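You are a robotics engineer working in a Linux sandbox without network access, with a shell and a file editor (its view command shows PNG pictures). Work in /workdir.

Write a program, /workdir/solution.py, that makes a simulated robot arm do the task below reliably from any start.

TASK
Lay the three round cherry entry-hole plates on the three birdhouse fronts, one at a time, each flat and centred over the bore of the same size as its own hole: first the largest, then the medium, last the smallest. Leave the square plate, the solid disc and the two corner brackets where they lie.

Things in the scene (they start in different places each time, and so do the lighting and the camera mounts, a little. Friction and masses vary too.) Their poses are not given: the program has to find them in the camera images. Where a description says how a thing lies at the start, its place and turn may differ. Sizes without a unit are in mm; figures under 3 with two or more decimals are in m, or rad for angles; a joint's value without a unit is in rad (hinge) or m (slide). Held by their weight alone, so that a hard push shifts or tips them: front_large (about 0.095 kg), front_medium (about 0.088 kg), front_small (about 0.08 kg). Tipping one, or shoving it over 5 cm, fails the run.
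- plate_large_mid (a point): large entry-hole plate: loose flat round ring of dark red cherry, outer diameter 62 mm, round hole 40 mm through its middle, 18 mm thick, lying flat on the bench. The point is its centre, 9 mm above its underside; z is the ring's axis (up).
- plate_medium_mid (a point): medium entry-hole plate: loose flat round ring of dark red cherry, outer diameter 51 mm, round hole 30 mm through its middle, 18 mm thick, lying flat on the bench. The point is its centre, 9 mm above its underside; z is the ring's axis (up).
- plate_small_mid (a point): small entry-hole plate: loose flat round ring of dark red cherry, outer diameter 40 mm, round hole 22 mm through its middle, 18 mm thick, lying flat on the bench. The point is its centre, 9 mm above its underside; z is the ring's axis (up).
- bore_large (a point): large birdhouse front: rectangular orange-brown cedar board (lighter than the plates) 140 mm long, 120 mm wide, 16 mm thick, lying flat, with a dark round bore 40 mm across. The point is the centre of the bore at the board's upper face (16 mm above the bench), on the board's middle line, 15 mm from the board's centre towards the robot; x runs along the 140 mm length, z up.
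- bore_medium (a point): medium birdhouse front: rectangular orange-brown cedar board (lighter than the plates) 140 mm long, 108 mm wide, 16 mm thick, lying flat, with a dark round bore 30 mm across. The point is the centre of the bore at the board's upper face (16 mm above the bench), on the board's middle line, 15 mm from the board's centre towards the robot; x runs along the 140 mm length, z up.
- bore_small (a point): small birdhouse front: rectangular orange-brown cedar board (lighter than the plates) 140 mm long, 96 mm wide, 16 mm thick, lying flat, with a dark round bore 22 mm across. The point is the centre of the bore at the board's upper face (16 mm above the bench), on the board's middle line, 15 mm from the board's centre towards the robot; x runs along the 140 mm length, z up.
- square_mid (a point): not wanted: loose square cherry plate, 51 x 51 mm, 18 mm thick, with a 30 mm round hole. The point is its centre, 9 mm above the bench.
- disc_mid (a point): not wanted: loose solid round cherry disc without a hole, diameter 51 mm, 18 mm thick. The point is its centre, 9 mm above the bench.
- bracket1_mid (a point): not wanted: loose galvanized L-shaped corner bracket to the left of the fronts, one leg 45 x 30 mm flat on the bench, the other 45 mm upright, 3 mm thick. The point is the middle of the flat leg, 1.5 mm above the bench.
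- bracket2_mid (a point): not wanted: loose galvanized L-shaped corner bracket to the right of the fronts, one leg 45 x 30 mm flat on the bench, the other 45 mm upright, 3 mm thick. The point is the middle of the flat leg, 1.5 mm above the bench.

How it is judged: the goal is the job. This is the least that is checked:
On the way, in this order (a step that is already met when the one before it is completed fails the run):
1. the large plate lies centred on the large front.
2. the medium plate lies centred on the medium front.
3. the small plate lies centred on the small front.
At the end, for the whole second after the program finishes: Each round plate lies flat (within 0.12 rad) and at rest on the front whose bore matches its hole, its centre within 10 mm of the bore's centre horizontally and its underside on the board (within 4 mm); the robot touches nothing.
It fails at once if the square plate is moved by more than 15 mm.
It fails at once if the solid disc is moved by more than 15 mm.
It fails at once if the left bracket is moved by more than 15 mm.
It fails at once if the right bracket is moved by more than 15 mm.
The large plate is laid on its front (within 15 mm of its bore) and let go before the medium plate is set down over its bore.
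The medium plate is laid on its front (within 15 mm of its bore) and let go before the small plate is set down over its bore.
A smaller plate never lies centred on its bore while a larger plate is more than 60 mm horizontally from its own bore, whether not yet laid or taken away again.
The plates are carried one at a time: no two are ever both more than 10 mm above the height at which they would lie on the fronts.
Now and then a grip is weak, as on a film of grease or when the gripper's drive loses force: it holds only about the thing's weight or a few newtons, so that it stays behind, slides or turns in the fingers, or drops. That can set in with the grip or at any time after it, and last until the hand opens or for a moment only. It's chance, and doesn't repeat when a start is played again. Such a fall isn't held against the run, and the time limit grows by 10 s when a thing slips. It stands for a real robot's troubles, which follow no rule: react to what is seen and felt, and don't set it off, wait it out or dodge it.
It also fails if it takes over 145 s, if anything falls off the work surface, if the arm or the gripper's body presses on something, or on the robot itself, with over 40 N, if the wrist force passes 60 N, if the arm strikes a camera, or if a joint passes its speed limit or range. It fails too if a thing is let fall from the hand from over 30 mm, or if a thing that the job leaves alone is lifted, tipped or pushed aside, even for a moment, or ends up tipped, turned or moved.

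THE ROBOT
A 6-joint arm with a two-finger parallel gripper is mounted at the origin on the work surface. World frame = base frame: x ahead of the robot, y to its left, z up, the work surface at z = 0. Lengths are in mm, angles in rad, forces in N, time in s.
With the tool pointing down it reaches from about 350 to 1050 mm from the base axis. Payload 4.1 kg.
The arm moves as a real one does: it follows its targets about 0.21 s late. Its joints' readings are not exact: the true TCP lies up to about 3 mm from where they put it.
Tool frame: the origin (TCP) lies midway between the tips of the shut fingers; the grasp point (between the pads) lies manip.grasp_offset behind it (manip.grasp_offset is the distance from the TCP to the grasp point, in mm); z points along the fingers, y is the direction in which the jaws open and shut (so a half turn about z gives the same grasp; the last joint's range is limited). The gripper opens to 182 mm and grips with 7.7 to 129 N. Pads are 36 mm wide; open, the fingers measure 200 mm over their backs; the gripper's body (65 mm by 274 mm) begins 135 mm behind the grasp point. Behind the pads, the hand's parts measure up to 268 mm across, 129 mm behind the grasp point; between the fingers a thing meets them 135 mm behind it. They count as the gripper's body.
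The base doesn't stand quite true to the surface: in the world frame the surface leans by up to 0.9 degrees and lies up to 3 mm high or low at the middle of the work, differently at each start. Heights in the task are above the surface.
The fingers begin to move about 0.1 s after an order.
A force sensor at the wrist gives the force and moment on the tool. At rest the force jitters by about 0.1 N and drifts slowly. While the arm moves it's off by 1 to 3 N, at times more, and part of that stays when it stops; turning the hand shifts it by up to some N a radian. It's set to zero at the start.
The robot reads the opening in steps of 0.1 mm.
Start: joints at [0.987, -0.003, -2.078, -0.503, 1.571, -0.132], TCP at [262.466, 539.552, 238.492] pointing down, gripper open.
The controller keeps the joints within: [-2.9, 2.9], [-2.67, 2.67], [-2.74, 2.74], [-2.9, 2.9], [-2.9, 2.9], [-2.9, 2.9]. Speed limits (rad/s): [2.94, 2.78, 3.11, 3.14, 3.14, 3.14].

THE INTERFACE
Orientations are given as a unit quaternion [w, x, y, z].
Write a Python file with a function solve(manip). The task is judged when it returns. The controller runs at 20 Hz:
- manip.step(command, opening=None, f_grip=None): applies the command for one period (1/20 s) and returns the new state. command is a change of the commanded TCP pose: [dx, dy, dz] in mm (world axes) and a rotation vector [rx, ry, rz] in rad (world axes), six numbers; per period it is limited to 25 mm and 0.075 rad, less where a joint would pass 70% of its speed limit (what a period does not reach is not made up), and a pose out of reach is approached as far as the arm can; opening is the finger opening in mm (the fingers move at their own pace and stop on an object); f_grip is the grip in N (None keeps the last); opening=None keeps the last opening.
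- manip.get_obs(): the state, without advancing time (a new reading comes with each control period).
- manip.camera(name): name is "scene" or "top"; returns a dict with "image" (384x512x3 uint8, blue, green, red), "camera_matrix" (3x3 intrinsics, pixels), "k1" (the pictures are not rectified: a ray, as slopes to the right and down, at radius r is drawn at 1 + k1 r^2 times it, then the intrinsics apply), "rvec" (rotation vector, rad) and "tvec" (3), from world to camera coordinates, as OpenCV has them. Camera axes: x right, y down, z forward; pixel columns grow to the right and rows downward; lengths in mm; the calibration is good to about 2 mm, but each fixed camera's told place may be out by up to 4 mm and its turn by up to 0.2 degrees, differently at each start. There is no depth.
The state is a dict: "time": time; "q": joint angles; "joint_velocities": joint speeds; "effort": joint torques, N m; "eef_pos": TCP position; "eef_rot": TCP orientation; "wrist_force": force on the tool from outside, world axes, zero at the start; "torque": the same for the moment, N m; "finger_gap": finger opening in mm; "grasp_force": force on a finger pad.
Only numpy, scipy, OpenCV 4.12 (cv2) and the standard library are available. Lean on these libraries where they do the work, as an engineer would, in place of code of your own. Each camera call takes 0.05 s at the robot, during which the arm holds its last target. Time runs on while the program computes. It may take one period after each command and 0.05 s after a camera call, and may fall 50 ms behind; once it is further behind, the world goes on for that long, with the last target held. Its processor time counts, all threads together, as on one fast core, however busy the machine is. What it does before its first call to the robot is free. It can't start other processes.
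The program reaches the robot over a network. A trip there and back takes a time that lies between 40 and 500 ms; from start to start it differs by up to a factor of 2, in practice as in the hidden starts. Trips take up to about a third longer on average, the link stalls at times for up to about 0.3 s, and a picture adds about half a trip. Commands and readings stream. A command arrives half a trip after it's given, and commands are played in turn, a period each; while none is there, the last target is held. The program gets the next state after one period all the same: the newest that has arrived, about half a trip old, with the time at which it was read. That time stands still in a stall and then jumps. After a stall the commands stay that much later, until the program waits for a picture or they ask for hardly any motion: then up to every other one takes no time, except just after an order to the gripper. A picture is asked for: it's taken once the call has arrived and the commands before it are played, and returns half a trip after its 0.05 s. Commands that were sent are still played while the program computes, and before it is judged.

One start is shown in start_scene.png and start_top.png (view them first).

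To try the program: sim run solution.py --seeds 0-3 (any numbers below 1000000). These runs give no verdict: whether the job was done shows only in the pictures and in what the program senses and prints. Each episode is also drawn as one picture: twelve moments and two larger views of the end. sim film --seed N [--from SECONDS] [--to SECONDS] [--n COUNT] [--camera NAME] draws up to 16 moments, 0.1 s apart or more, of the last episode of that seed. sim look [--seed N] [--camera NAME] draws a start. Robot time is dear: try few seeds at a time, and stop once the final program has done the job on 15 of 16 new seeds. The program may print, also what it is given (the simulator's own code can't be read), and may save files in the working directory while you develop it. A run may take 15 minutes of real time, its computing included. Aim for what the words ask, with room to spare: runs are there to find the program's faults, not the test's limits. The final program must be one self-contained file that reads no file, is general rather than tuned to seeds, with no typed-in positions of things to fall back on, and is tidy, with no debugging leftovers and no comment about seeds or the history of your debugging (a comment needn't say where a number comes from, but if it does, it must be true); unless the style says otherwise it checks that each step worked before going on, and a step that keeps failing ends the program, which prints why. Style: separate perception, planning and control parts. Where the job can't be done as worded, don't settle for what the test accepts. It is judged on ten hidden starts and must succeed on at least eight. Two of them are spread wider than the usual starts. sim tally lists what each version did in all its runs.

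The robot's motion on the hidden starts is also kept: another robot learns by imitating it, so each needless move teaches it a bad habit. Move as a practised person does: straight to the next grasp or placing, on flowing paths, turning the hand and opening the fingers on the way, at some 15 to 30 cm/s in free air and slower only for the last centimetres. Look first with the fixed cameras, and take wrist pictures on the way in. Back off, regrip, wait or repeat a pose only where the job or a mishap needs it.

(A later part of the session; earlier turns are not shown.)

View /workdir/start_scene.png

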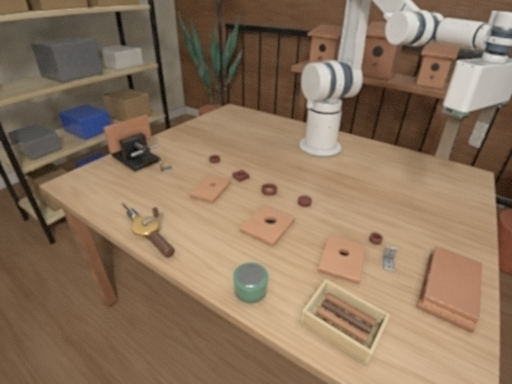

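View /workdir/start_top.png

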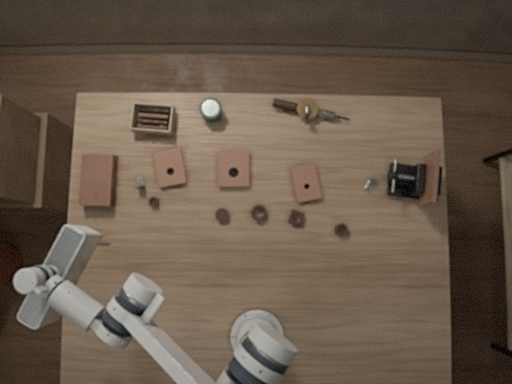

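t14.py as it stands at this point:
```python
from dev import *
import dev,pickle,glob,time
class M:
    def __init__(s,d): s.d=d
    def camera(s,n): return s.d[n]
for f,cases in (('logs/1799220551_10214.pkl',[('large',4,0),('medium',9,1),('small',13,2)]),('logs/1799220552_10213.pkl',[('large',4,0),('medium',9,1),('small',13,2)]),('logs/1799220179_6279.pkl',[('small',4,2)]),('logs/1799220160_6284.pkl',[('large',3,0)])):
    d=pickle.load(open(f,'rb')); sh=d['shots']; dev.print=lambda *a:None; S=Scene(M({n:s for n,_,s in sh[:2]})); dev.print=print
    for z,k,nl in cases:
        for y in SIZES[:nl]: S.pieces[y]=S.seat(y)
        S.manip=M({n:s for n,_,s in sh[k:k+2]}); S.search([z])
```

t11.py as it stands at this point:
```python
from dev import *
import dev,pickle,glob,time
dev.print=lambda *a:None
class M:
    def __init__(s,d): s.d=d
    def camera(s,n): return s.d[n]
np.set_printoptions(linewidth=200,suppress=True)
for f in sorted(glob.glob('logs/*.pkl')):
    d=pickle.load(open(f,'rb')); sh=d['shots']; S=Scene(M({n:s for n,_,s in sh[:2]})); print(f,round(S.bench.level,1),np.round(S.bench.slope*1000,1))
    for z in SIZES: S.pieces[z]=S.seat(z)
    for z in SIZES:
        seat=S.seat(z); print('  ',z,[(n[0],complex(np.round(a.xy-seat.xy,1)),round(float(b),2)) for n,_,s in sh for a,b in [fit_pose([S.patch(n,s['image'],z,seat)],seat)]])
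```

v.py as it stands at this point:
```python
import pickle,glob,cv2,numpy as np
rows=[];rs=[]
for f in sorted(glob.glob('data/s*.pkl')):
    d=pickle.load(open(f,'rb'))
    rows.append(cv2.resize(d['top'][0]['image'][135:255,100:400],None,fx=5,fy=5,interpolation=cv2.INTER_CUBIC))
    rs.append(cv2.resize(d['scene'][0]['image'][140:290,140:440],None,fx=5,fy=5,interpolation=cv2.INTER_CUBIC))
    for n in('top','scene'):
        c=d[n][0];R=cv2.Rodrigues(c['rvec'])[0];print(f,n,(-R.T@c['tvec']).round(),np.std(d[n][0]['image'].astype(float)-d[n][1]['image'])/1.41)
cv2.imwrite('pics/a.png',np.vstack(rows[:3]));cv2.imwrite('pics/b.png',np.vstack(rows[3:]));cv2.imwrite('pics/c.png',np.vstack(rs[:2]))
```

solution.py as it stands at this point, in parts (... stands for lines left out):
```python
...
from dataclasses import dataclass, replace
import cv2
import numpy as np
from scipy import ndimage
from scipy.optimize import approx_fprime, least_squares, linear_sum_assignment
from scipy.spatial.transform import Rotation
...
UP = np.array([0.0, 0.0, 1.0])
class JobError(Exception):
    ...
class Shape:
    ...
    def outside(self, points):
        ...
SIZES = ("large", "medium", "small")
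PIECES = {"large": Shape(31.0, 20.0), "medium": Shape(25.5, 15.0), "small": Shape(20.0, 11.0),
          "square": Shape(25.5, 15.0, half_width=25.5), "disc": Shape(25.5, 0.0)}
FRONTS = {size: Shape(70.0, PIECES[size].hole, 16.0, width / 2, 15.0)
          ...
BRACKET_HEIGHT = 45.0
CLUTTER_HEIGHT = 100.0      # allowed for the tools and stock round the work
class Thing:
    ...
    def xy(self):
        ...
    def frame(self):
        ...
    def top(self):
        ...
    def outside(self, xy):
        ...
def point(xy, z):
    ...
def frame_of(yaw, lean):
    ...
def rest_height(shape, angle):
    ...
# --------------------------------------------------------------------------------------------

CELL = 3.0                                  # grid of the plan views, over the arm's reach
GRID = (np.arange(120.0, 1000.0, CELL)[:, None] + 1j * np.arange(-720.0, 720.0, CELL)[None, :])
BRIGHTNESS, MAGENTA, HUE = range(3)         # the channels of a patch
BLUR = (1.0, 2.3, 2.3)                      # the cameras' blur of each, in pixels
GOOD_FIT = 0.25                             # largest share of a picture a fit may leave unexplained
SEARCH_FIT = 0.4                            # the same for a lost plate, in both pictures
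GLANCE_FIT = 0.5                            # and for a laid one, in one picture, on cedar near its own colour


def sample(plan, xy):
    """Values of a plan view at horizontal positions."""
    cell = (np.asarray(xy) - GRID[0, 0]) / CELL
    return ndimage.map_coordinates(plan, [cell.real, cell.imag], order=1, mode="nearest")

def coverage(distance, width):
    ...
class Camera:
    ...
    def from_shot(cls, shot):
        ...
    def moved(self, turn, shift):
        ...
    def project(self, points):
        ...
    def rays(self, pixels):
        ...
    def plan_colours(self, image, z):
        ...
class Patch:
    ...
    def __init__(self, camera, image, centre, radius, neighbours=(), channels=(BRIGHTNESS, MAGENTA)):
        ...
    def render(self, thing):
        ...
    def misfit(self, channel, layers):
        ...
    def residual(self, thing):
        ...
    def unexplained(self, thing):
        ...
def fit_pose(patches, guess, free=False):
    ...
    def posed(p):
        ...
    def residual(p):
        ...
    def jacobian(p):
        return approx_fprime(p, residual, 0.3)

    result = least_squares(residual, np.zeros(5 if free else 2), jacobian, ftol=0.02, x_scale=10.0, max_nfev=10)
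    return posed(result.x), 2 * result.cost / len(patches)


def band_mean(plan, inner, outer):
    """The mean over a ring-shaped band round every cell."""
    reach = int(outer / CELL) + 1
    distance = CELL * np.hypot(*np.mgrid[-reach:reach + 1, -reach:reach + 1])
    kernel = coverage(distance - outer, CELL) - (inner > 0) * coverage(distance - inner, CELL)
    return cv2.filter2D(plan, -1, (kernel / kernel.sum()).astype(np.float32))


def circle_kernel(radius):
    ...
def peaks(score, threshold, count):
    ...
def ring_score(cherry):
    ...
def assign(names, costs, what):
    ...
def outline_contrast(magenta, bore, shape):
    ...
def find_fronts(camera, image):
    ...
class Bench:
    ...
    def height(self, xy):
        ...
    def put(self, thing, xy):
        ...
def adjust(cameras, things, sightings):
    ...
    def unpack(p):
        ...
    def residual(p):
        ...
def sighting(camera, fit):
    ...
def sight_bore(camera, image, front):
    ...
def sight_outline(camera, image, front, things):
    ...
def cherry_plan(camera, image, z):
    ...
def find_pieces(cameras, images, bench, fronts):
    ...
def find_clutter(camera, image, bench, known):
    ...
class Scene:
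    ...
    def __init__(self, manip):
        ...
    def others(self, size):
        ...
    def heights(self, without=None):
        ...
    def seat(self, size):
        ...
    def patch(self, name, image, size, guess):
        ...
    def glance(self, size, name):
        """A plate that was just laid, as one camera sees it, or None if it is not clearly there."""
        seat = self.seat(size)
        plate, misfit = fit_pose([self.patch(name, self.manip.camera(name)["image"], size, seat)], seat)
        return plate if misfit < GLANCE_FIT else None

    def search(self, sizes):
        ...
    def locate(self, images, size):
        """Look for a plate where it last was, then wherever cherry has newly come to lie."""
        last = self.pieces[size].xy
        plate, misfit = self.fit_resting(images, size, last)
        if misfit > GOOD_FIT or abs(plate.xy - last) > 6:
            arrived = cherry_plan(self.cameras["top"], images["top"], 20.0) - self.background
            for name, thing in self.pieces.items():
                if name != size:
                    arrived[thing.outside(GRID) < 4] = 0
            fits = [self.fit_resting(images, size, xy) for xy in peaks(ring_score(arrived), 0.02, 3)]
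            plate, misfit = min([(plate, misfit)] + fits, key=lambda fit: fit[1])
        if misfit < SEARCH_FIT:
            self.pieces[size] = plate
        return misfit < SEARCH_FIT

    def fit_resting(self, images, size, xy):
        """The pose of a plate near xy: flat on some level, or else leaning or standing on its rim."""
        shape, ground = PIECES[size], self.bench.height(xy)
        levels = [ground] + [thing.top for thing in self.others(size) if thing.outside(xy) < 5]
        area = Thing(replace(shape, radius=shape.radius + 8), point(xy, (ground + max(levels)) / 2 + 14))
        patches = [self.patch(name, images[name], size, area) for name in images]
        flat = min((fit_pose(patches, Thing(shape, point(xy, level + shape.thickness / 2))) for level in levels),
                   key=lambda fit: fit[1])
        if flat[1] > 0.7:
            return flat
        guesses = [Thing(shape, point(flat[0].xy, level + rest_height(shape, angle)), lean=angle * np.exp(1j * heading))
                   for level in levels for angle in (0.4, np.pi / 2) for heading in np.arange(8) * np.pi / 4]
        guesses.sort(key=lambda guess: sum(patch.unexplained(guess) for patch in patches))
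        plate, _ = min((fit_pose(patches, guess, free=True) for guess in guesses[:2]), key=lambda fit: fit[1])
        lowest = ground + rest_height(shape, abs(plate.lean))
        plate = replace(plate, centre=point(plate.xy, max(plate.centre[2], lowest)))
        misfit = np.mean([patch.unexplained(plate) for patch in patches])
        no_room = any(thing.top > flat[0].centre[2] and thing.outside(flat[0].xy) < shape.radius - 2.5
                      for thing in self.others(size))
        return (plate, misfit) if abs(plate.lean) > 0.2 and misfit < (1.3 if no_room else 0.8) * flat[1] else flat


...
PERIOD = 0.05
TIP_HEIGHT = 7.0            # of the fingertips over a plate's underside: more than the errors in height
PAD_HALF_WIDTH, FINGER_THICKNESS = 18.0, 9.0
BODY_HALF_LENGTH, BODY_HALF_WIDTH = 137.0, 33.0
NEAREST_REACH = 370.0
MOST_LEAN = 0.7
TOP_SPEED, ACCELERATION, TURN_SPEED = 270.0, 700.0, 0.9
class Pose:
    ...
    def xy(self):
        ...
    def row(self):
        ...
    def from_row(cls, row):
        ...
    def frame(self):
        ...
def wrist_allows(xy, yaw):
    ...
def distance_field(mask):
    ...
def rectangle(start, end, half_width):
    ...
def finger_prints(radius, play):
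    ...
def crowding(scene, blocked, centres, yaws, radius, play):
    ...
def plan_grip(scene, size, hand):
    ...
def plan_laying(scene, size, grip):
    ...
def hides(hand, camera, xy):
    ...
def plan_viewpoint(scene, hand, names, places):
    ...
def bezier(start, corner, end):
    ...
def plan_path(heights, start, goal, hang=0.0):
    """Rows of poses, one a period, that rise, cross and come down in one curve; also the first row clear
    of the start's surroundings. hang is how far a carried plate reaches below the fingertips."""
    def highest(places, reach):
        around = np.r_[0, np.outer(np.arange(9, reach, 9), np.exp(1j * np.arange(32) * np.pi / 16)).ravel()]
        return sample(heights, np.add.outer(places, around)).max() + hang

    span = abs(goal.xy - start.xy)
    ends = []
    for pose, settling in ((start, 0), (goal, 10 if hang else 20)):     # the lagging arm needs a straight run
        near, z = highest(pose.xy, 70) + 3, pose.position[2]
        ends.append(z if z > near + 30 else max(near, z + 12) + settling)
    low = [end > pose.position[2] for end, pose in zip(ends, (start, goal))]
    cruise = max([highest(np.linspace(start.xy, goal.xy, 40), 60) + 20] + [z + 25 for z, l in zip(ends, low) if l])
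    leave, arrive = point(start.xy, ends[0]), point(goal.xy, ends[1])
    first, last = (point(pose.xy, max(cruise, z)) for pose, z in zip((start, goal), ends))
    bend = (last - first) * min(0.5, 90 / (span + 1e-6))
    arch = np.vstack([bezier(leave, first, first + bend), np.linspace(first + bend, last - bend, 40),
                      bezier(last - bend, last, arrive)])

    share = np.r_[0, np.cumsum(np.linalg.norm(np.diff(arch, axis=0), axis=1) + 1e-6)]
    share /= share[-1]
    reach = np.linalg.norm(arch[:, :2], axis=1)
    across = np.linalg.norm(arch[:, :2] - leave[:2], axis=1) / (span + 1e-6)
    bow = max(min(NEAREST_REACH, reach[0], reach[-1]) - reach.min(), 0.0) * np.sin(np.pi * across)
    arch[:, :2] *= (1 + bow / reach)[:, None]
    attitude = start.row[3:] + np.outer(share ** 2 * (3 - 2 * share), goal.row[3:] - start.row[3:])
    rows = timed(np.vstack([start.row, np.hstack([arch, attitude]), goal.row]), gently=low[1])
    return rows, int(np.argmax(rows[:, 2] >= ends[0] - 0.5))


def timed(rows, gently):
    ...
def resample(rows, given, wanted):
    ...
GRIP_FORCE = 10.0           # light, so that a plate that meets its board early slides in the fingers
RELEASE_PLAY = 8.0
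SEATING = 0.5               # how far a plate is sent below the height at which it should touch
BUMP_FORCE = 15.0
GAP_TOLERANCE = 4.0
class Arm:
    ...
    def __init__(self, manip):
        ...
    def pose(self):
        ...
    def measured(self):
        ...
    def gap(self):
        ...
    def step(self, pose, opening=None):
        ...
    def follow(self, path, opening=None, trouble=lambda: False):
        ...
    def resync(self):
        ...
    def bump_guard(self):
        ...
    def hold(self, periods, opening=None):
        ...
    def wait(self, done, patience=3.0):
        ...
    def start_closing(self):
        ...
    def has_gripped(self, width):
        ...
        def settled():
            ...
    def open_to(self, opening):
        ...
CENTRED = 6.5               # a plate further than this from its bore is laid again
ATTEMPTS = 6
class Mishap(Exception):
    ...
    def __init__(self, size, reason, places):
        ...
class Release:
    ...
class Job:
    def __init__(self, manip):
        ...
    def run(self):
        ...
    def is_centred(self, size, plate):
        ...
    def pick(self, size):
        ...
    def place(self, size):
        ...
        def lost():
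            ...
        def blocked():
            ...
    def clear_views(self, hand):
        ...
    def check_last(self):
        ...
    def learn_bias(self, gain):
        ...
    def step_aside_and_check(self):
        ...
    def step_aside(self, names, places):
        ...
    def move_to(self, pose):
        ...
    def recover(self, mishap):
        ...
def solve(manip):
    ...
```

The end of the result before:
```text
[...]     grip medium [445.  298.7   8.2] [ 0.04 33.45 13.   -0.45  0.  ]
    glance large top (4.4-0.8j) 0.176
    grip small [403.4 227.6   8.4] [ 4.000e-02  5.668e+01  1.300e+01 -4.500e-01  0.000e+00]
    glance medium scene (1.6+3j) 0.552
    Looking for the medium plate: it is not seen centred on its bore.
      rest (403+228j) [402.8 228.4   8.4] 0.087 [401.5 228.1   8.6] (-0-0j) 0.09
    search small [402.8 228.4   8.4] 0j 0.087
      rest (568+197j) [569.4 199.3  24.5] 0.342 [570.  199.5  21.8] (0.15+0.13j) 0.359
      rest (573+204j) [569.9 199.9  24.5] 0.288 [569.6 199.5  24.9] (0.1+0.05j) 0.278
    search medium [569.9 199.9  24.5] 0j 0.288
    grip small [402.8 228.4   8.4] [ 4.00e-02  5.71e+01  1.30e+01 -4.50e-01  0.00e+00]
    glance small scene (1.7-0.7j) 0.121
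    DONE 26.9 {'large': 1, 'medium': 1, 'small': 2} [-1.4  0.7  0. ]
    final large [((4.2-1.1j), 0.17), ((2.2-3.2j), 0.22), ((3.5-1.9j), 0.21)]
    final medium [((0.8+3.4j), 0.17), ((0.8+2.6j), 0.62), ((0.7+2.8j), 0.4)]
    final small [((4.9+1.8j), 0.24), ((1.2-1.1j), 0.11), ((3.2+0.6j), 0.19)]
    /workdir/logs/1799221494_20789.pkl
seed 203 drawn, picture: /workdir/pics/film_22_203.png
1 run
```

```bash
cd /workdir; cat > t16.py <<'E'
from dev import *
import dev,pickle,glob,time
dev.print=lambda *a:None
class M:
    def __init__(s,d): s.d=d
    def camera(s,n): return s.d[n]
A=[];P=[]
for f in sorted(glob.glob('logs/*.pkl')):
    d=pickle.load(open(f,'rb')); sh=d['shots']
    if '1799220972' in f or '1799221089' in f: continue
    S=Scene(M({n:s for n,_,s in sh[:2]}))
    for z in SIZES:
        seat=S.seat(z)
        for L,shots in ((A,sh[:2]),(P,sh[-2:])):
            r=[]
            for n,_,s in shots:
                p=S.patch(n,s['image'],z,seat); a,m=fit_pose([p],seat); b=2*(p.residual(a).reshape(2,-1)**2).sum(1); r.append((m,np.sqrt(b.prod()),abs(a.xy-seat.xy)))
            L.append(r)
np.set_printoptions(linewidth=200,suppress=True,precision=2)
A=np.array(A);P=np.array(P)
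for k in (0,1):
    print('view',k,'absent arith',np.sort(A[:,k,0])[:5],'geo',np.sort(A[:,k,1])[:5],'off',A[np.argsort(A[:,k,1])[:5],k,2]); print('   present arith',np.sort(P[:,k,0])[-5:],'geo',np.sort(P[:,k,1])[-5:])
print('both geo absent',np.sort(np.sqrt(A[:,:,1].prod(1)))[:3],'present',np.sort(np.sqrt(P[:,:,1].prod(1)))[-3:])
E
OMP_NUM_THREADS=1 python3 t16.py
```

```text
view 0 absent arith [0.6  0.61 0.62 0.63 0.63] geo [0.47 0.48 0.51 0.51 0.52] off [3.73 2.24 5.11 5.11 3.6 ]
   present arith [0.22 0.24 0.25 0.25 0.32] geo [0.21 0.21 0.22 0.22 0.3 ]
view 1 absent arith [0.55 0.57 0.58 0.59 0.59] geo [0.32 0.41 0.43 0.44 0.44] off [ 6.83 11.65 10.7  12.85 12.85]
   present arith [0.22 0.28 0.31 0.33 0.62] geo [0.18 0.19 0.19 0.19 0.33]
both geo absent [0.44 0.45 0.46] present [0.17 0.2  0.24]
```

```bash
cd /workdir; python3 - <<'E'
s=open('dev.py').read()
def rep(a,b):
    global s
    assert s.count(a)==1,(a,s.count(a)); s=s.replace(a,b)
rep('''SEARCH_FIT = 0.4                            # the same for a lost plate, in both pictures
GLANCE_FIT = 0.5                            # and for a laid one, in one picture, on cedar near its own colour
''','''MOST_DOUBT = 0.37                           # for a laid or lost plate to count as seen
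''')
rep('''def band_mean(''','''def doubt(patches, thing):
    """The share left unexplained, as a geometric mean so that glare in one channel does not decide."""
    shares = [2 * np.sum(patch.residual(thing).reshape(2, -1) ** 2, axis=1) for patch in patches]
    return np.exp(np.mean(np.log(shares)))


def band_mean(''')
rep('''        plate, misfit = fit_pose([self.patch(name, self.manip.camera(name)["image"], size, seat)], seat)
''','''        patches = [self.patch(name, self.manip.camera(name)["image"], size, seat)]
        plate, _ = fit_pose(patches, seat)
''')
rep("round(misfit, 3)) #DBG\n        return plate if misfit < GLANCE_FIT","round(doubt(patches, plate), 3)) #DBG\n        return plate if doubt(patches, plate) < MOST_DOUBT")
s=s.replace("SEARCH_FIT","MOST_DOUBT")
rep('''"""The pose of a plate near xy: flat on some level, or else leaning or standing on its rim."""''','''"""The pose of a plate near xy (flat on some level, leaning, or on its rim), and the doubt of it."""''')
rep('''        return (plate, misfit) if abs(plate.lean) > 0.2 and misfit < (1.3 if no_room else 0.8) * flat[1] else flat
''','''        if abs(plate.lean) < 0.2 or misfit > (1.3 if no_room else 0.8) * flat[1]:
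            plate = flat[0]
        return plate, doubt(patches, plate)
''')
# name the two parts of the flat fit
a=s.index("    def fit_resting"); b=s.index("# ----",a); t=s[a:b]
t=t.replace('''        flat = min((fit_pose(patches, Thing(shape, point(xy, level + shape.thickness / 2))) for level in levels),
                   key=lambda fit: fit[1])''','''        lying = [Thing(shape, point(xy, level + shape.thickness / 2)) for level in levels]
        flat, flat_misfit = min((fit_pose(patches, guess) for guess in lying), key=lambda fit: fit[1])''').replace("            return flat\n","            return flat, flat_misfit\n").replace("flat[0]","flat").replace("flat[1]","flat_misfit")
s=s[:a]+t+s[b:]
rep("[z + 25 for z, l in zip(ends, low) if l])","list(np.array(ends)[low] + 25))")
open('dev.py','w').write(s)
E
OMP_NUM_THREADS=1 python3 t14.py | grep search; grep -v '#DBG' dev.py > solution.py; awk 'length>120{print FNR}' solution.py; sim run solution.py --seeds 300-307 | grep -v drawn
```

```text
search large [ 557.  -317.1   20.8] (-0.32+0.11j) 0.089
search medium [594.  332.8  26.5] 0j 0.162
search small [582.6  47.3   9.4] 0j 0.065
search large [ 574.7 -215.    19.5] (-0.43-0.04j) 0.109
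search medium [536.5  24.9  25. ] 0j 0.118
search small [571.3 234.6  10.3] 0j 0.112
search small [413.8  52.5   8.4] 0j 0.11
search large [ 558.6 -117.    23.7] 0j 0.157
seed 300: ran (31.54 s, 0.62 s of it while the program computed)
  peaks (forces smoothed over 0.04 s; joint_speed as a share of its limit): {'wrist_N': 11.98, 'joint_speed': 0.2}
  printed:
    Looking for the small plate: it slipped from the fingers.
    All three plates are laid; seen off their bores by: large 1.5 mm, medium 4.4 mm, small 2.2 mm.
seed 301: ran (27.57 s, 0.67 s of it while the program computed)
  peaks (forces smoothed over 0.04 s; joint_speed as a share of its limit): {'wrist_N': 7.47, 'joint_speed': 0.25}
  printed:
    All three plates are laid; seen off their bores by: large 2.5 mm, medium 2.5 mm, small 1.8 mm.
seed 302: ran (22.92 s, 0.73 s of it while the program computed)
  peaks (forces smoothed over 0.04 s; joint_speed as a share of its limit): {'wrist_N': 14.17, 'joint_speed': 0.23}
  printed:
    All three plates are laid; seen off their bores by: large 3.9 mm, medium 0.7 mm, small 2.2 mm.
seed 303: ran (21.79 s, 0.46 s of it while the program computed)
  peaks (forces smoothed over 0.04 s; joint_speed as a share of its limit): {'wrist_N': 8.87, 'joint_speed': 0.2}
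  printed:
    All three plates are laid; seen off their bores by: large 2.2 mm, medium 0.6 mm, small 1.2 mm.
seed 304: ran (25.68 s, 0.41 s of it while the program computed)
  peaks (forces smoothed over 0.04 s; joint_speed as a share of its limit): {'wrist_N': 6.64, 'joint_speed': 0.27}
  printed:
    All three plates are laid; seen off their bores by: large 0.7 mm, medium 2.5 mm, small 2.7 mm.
seed 305: ran (23.92 s, 0.47 s of it while the program computed)
  peaks (forces smoothed over 0.04 s; joint_speed as a share of its limit): {'wrist_N': 7.75, 'joint_speed': 0.23}
  printed:
    All three plates are laid; seen off their bores by: large 0.6 mm, medium 1.8 mm, small 2.5 mm.
seed 306: ran (25.59 s, 0.93 s of it while the program computed)
  peaks (forces smoothed over 0.04 s; joint_speed as a share of its limit): {'wrist_N': 12.25, 'joint_speed': 0.23}
  printed:
    All three plates are laid; seen off their bores by: large 2.6 mm, medium 4.1 mm, small 5.4 mm.
seed 307: ran (23.96 s, 0.59 s of it while the program computed)
  peaks (forces smoothed over 0.04 s; joint_speed as a share of its limit): {'wrist_N': 12.22, 'joint_speed': 0.22}
  printed:
    All three plates are laid; seen off their bores by: large 1.9 mm, medium 0.6 mm, small 1.7 mm.
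8 run
```

```bash
cd /workdir; sim run solution.py --seeds 308-315 | grep -v drawn; sim tally | tail -4; python3 - <<'E'
import cv2,glob,numpy as np
I=[]
for s in range(300,316):
    im=cv2.imread(glob.glob('pics/film_*_%d.png'%s)[0])[675:]
    t=np.hstack([cv2.resize(im[130:300,130:460],None,fx=1.5,fy=1.5,interpolation=cv2.INTER_CUBIC),cv2.resize(im[160:330,750:1080],None,fx=1.5,fy=1.5,interpolation=cv2.INTER_CUBIC)]); cv2.putText(t,str(s),(5,20),0,.7,(0,255,255),2); I.append(t)
cv2.imwrite('pics/a.png',np.vstack([np.hstack(I[i:i+2]) for i in range(0,16,2)]))
E
```

View /workdir/pics/a.png

```text
seed 308: ran (23.92 s, 0.57 s of it while the program computed)
  peaks (forces smoothed over 0.04 s; joint_speed as a share of its limit): {'wrist_N': 8.67, 'joint_speed': 0.23}
  printed:
    All three plates are laid; seen off their bores by: large 2.9 mm, medium 0.6 mm, small 0.4 mm.
seed 309: ran (34.14 s, 0.99 s of it while the program computed)
  peaks (forces smoothed over 0.04 s; joint_speed as a share of its limit): {'wrist_N': 11.96, 'joint_speed': 0.24}
  printed:
    Looking for the large plate: it is not seen centred on its bore.
    All three plates are laid; seen off their bores by: large 2.8 mm, medium 1.8 mm, small 1.1 mm.
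seed 310: ran (37.41 s, 1.22 s of it while the program computed)
  peaks (forces smoothed over 0.04 s; joint_speed as a share of its limit): {'wrist_N': 9.75, 'joint_speed': 0.27}
  printed:
    Looking for the large plate: it is not seen centred on its bore.
    All three plates are laid; seen off their bores by: large 5.1 mm, medium 3.6 mm, small 3.4 mm.
seed 311: ran (26.01 s, 0.68 s of it while the program computed)
  peaks (forces smoothed over 0.04 s; joint_speed as a share of its limit): {'wrist_N': 13.32, 'joint_speed': 0.23}
  printed:
    All three plates are laid; seen off their bores by: large 4.9 mm, medium 2.0 mm, small 2.2 mm.
seed 312: ran (21.89 s, 0.68 s of it while the program computed)
  peaks (forces smoothed over 0.04 s; joint_speed as a share of its limit): {'wrist_N': 9.91, 'joint_speed': 0.21}
  printed:
    All three plates are laid; seen off their bores by: large 6.2 mm, medium 0.7 mm, small 3.2 mm.
seed 313: ran (24.66 s, 0.74 s of it while the program computed)
  peaks (forces smoothed over 0.04 s; joint_speed as a share of its limit): {'wrist_N': 15.3, 'joint_speed': 0.25}
  printed:
    All three plates are laid; seen off their bores by: large 2.9 mm, medium 2.3 mm, small 0.9 mm.
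seed 314: ran (24.44 s, 0.64 s of it while the program computed)
  peaks (forces smoothed over 0.04 s; joint_speed as a share of its limit): {'wrist_N': 6.81, 'joint_speed': 0.25}
  printed:
    All three plates are laid; seen off their bores by: large 2.3 mm, medium 1.3 mm, small 2.9 mm.
seed 315: ran (25.01 s, 0.59 s of it while the program computed)
  peaks (forces smoothed over 0.04 s; joint_speed as a share of its limit): {'wrist_N': 6.53, 'joint_speed': 0.25}
  printed:
    All three plates are laid; seen off their bores by: large 5.0 mm, medium 1.9 mm, small 0.2 mm.
8 run
version 9, inj.py: 1 runs, on seeds 6; peak wrist force 62 N, highest fall 5 mm, largest shift of a thing to be left alone 0 mm
version 10, solution.py: 4 runs, on seeds 200-203; peak wrist force 19 N, highest fall 1 mm, largest shift of a thing to be left alone 0 mm
version 11, run.py: 1 runs, on seeds 203; peak wrist force 15 N, highest fall 0 mm, largest shift of a thing to be left alone 0 mm
version 12, solution.py as it stands: 16 runs, on seeds 300-315; peak wrist force 15 N, highest fall 2 mm, largest shift of a thing to be left alone 0 mm
```

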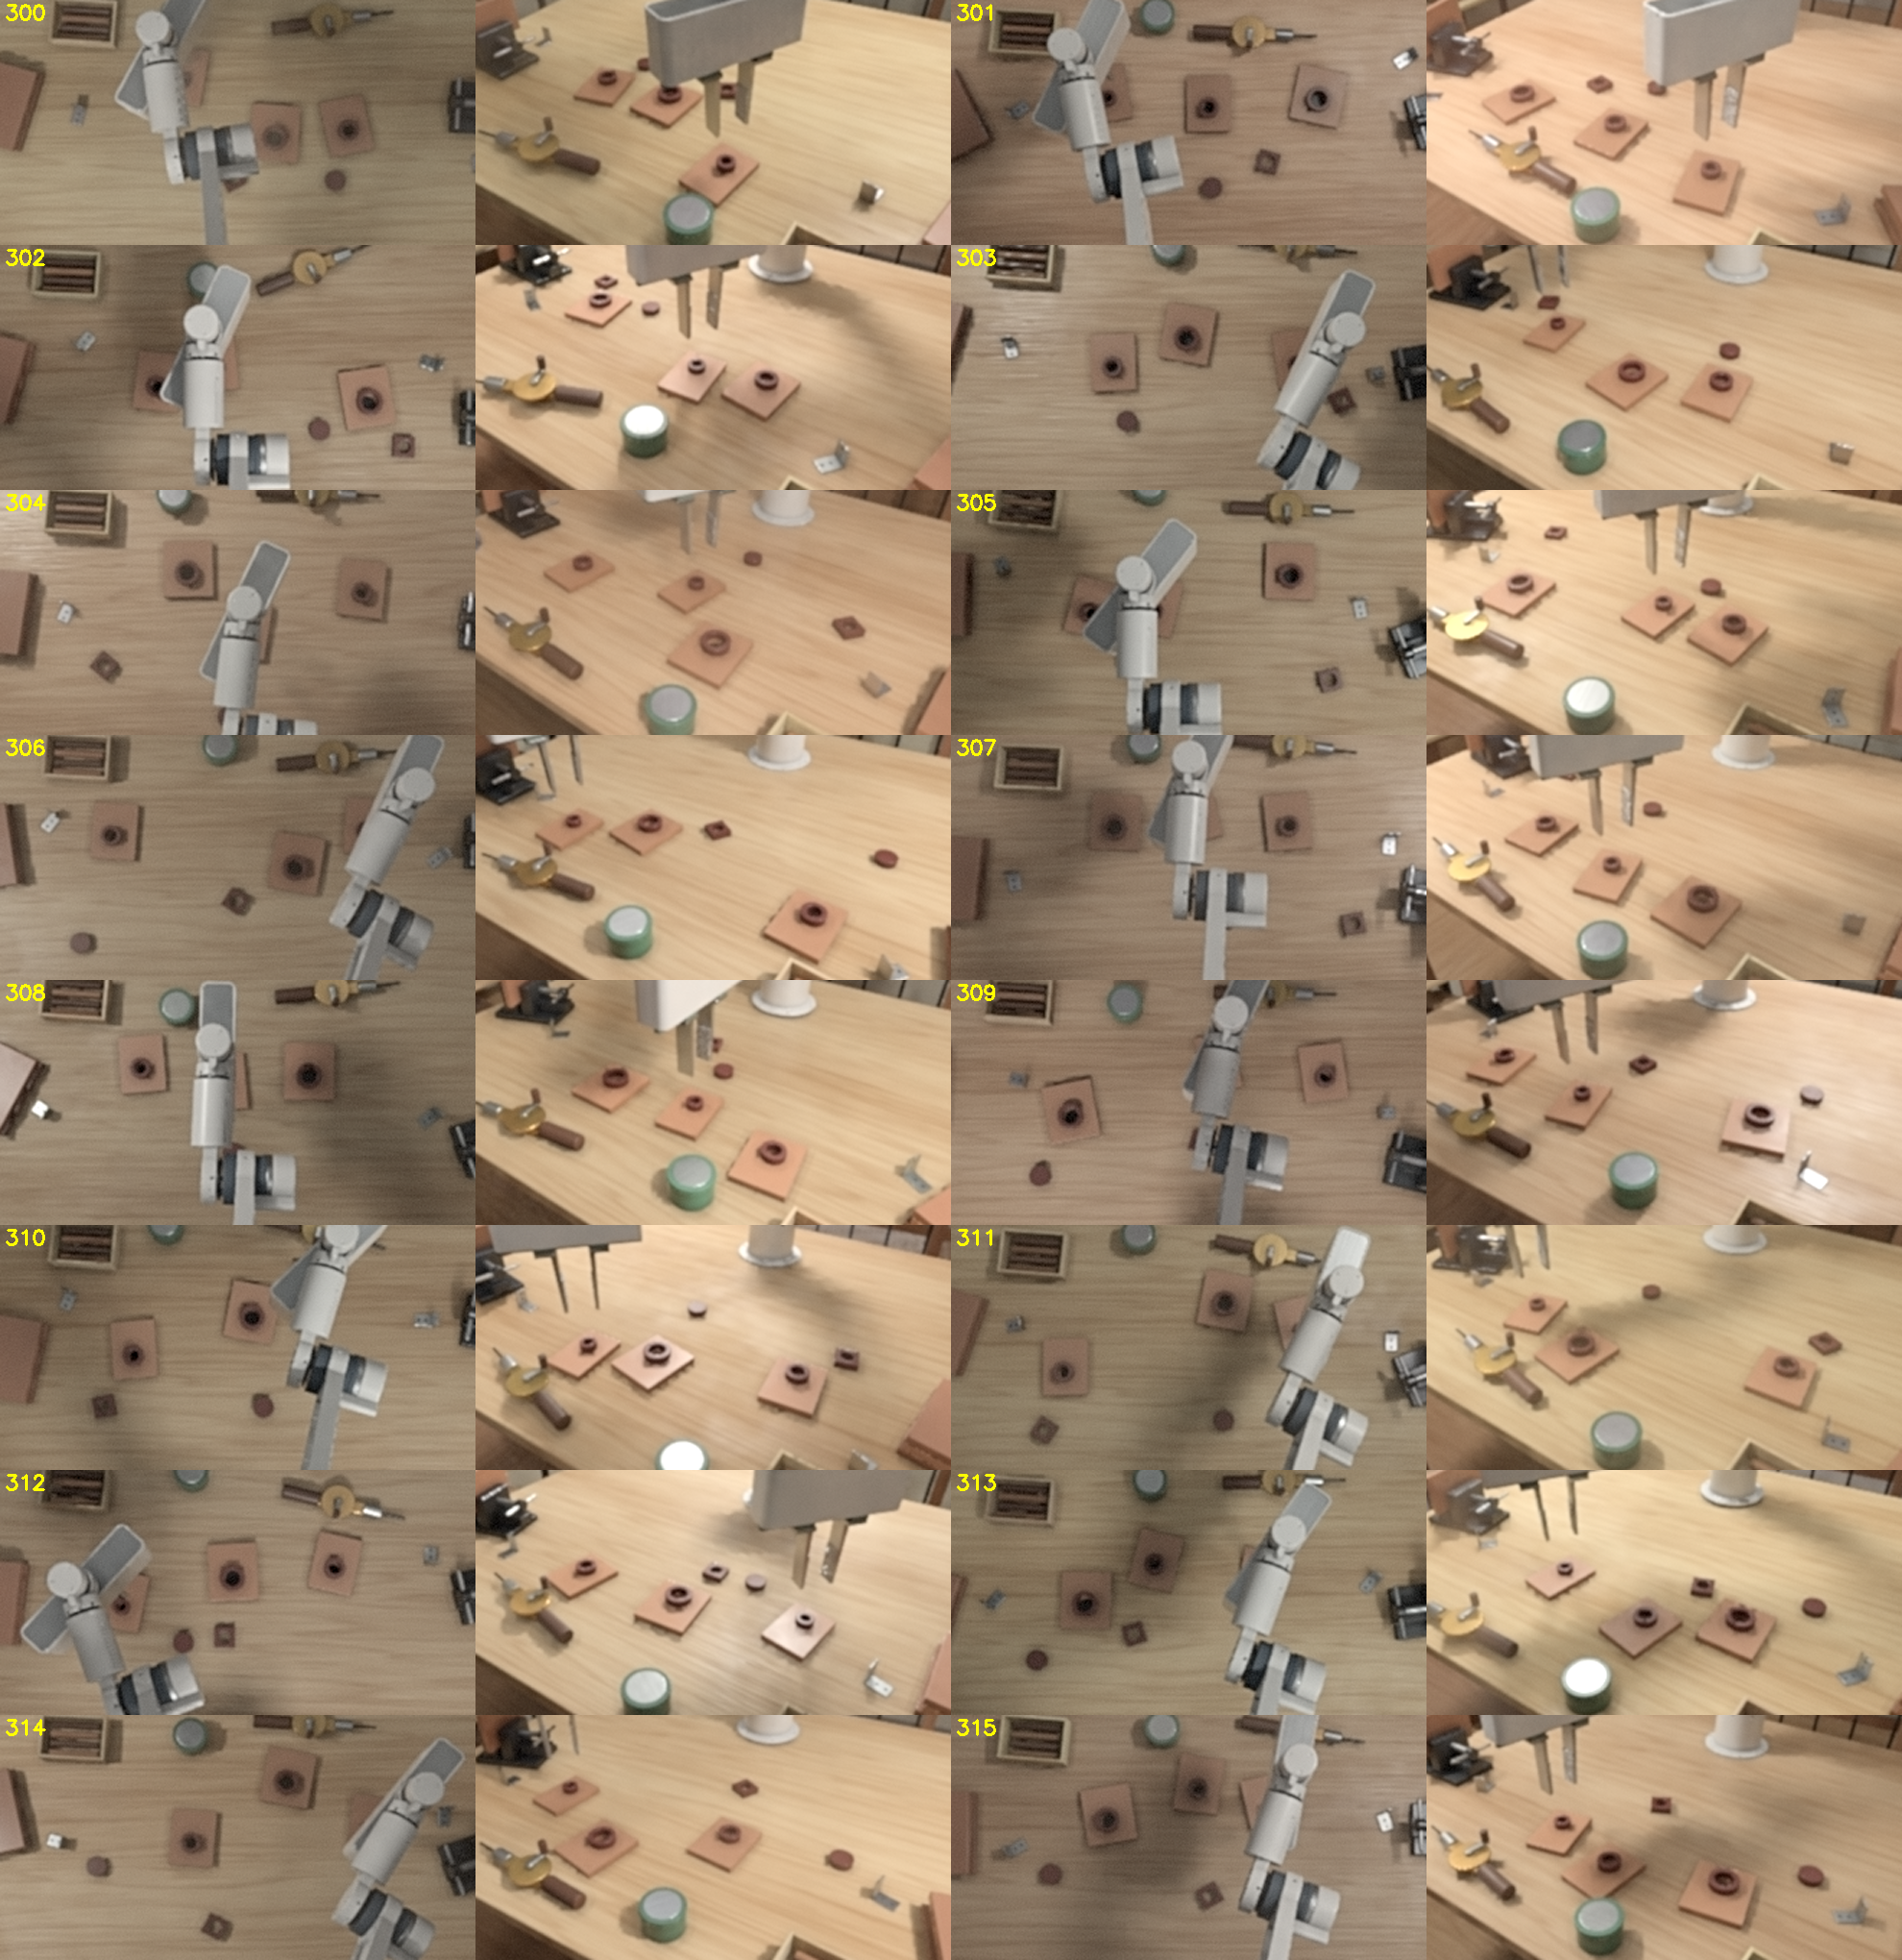

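```bash
cd /workdir; for s in 309 310; do sim film --seed $s --from 7 --to 24 --n 16 --camera scene; done; sim film --seed 300 --from 17 --to 27 --n 12 --camera scene; python3 -c "
import cv2,glob,numpy as np
cv2.imwrite('pics/a.png',np.vstack([cv2.imread(glob.glob('pics/part_*_%d.png'%s)[0]) for s in (309,310)]))"; cp pics/part_*_300.png pics/b.png; grep -n -i -e DBG -e seed -e 'open(' -e pickle solution.py; grep -n 'print(' solution.py
```

View /workdir/pics/a.png

```text
picture: /workdir/pics/part_2_309.png
picture: /workdir/pics/part_3_310.png
picture: /workdir/pics/part_4_300.png
887:                print(mishap)
994:        print(f"All three plates are laid; seen off their bores by: {', '.join(misses)}.")
996:        print(f"Stopped: {error}.")
```

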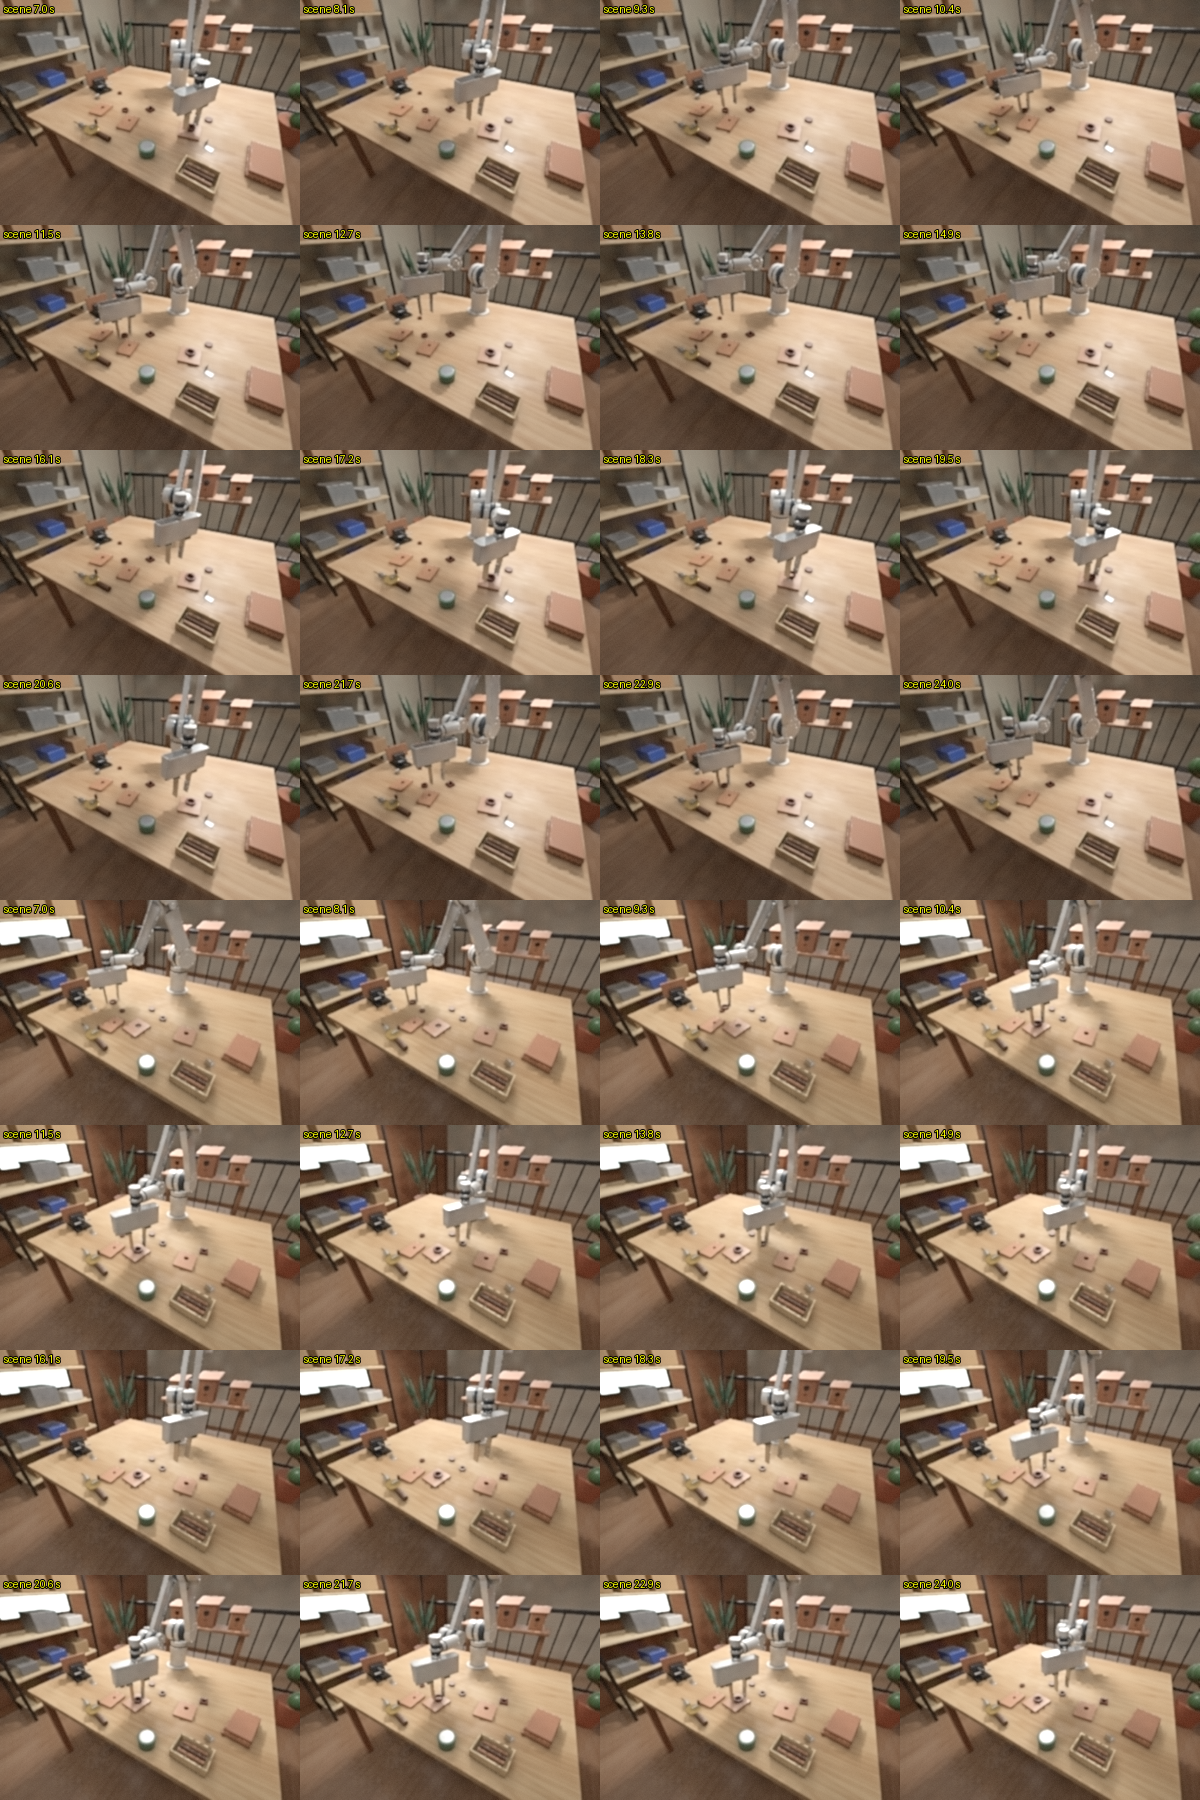

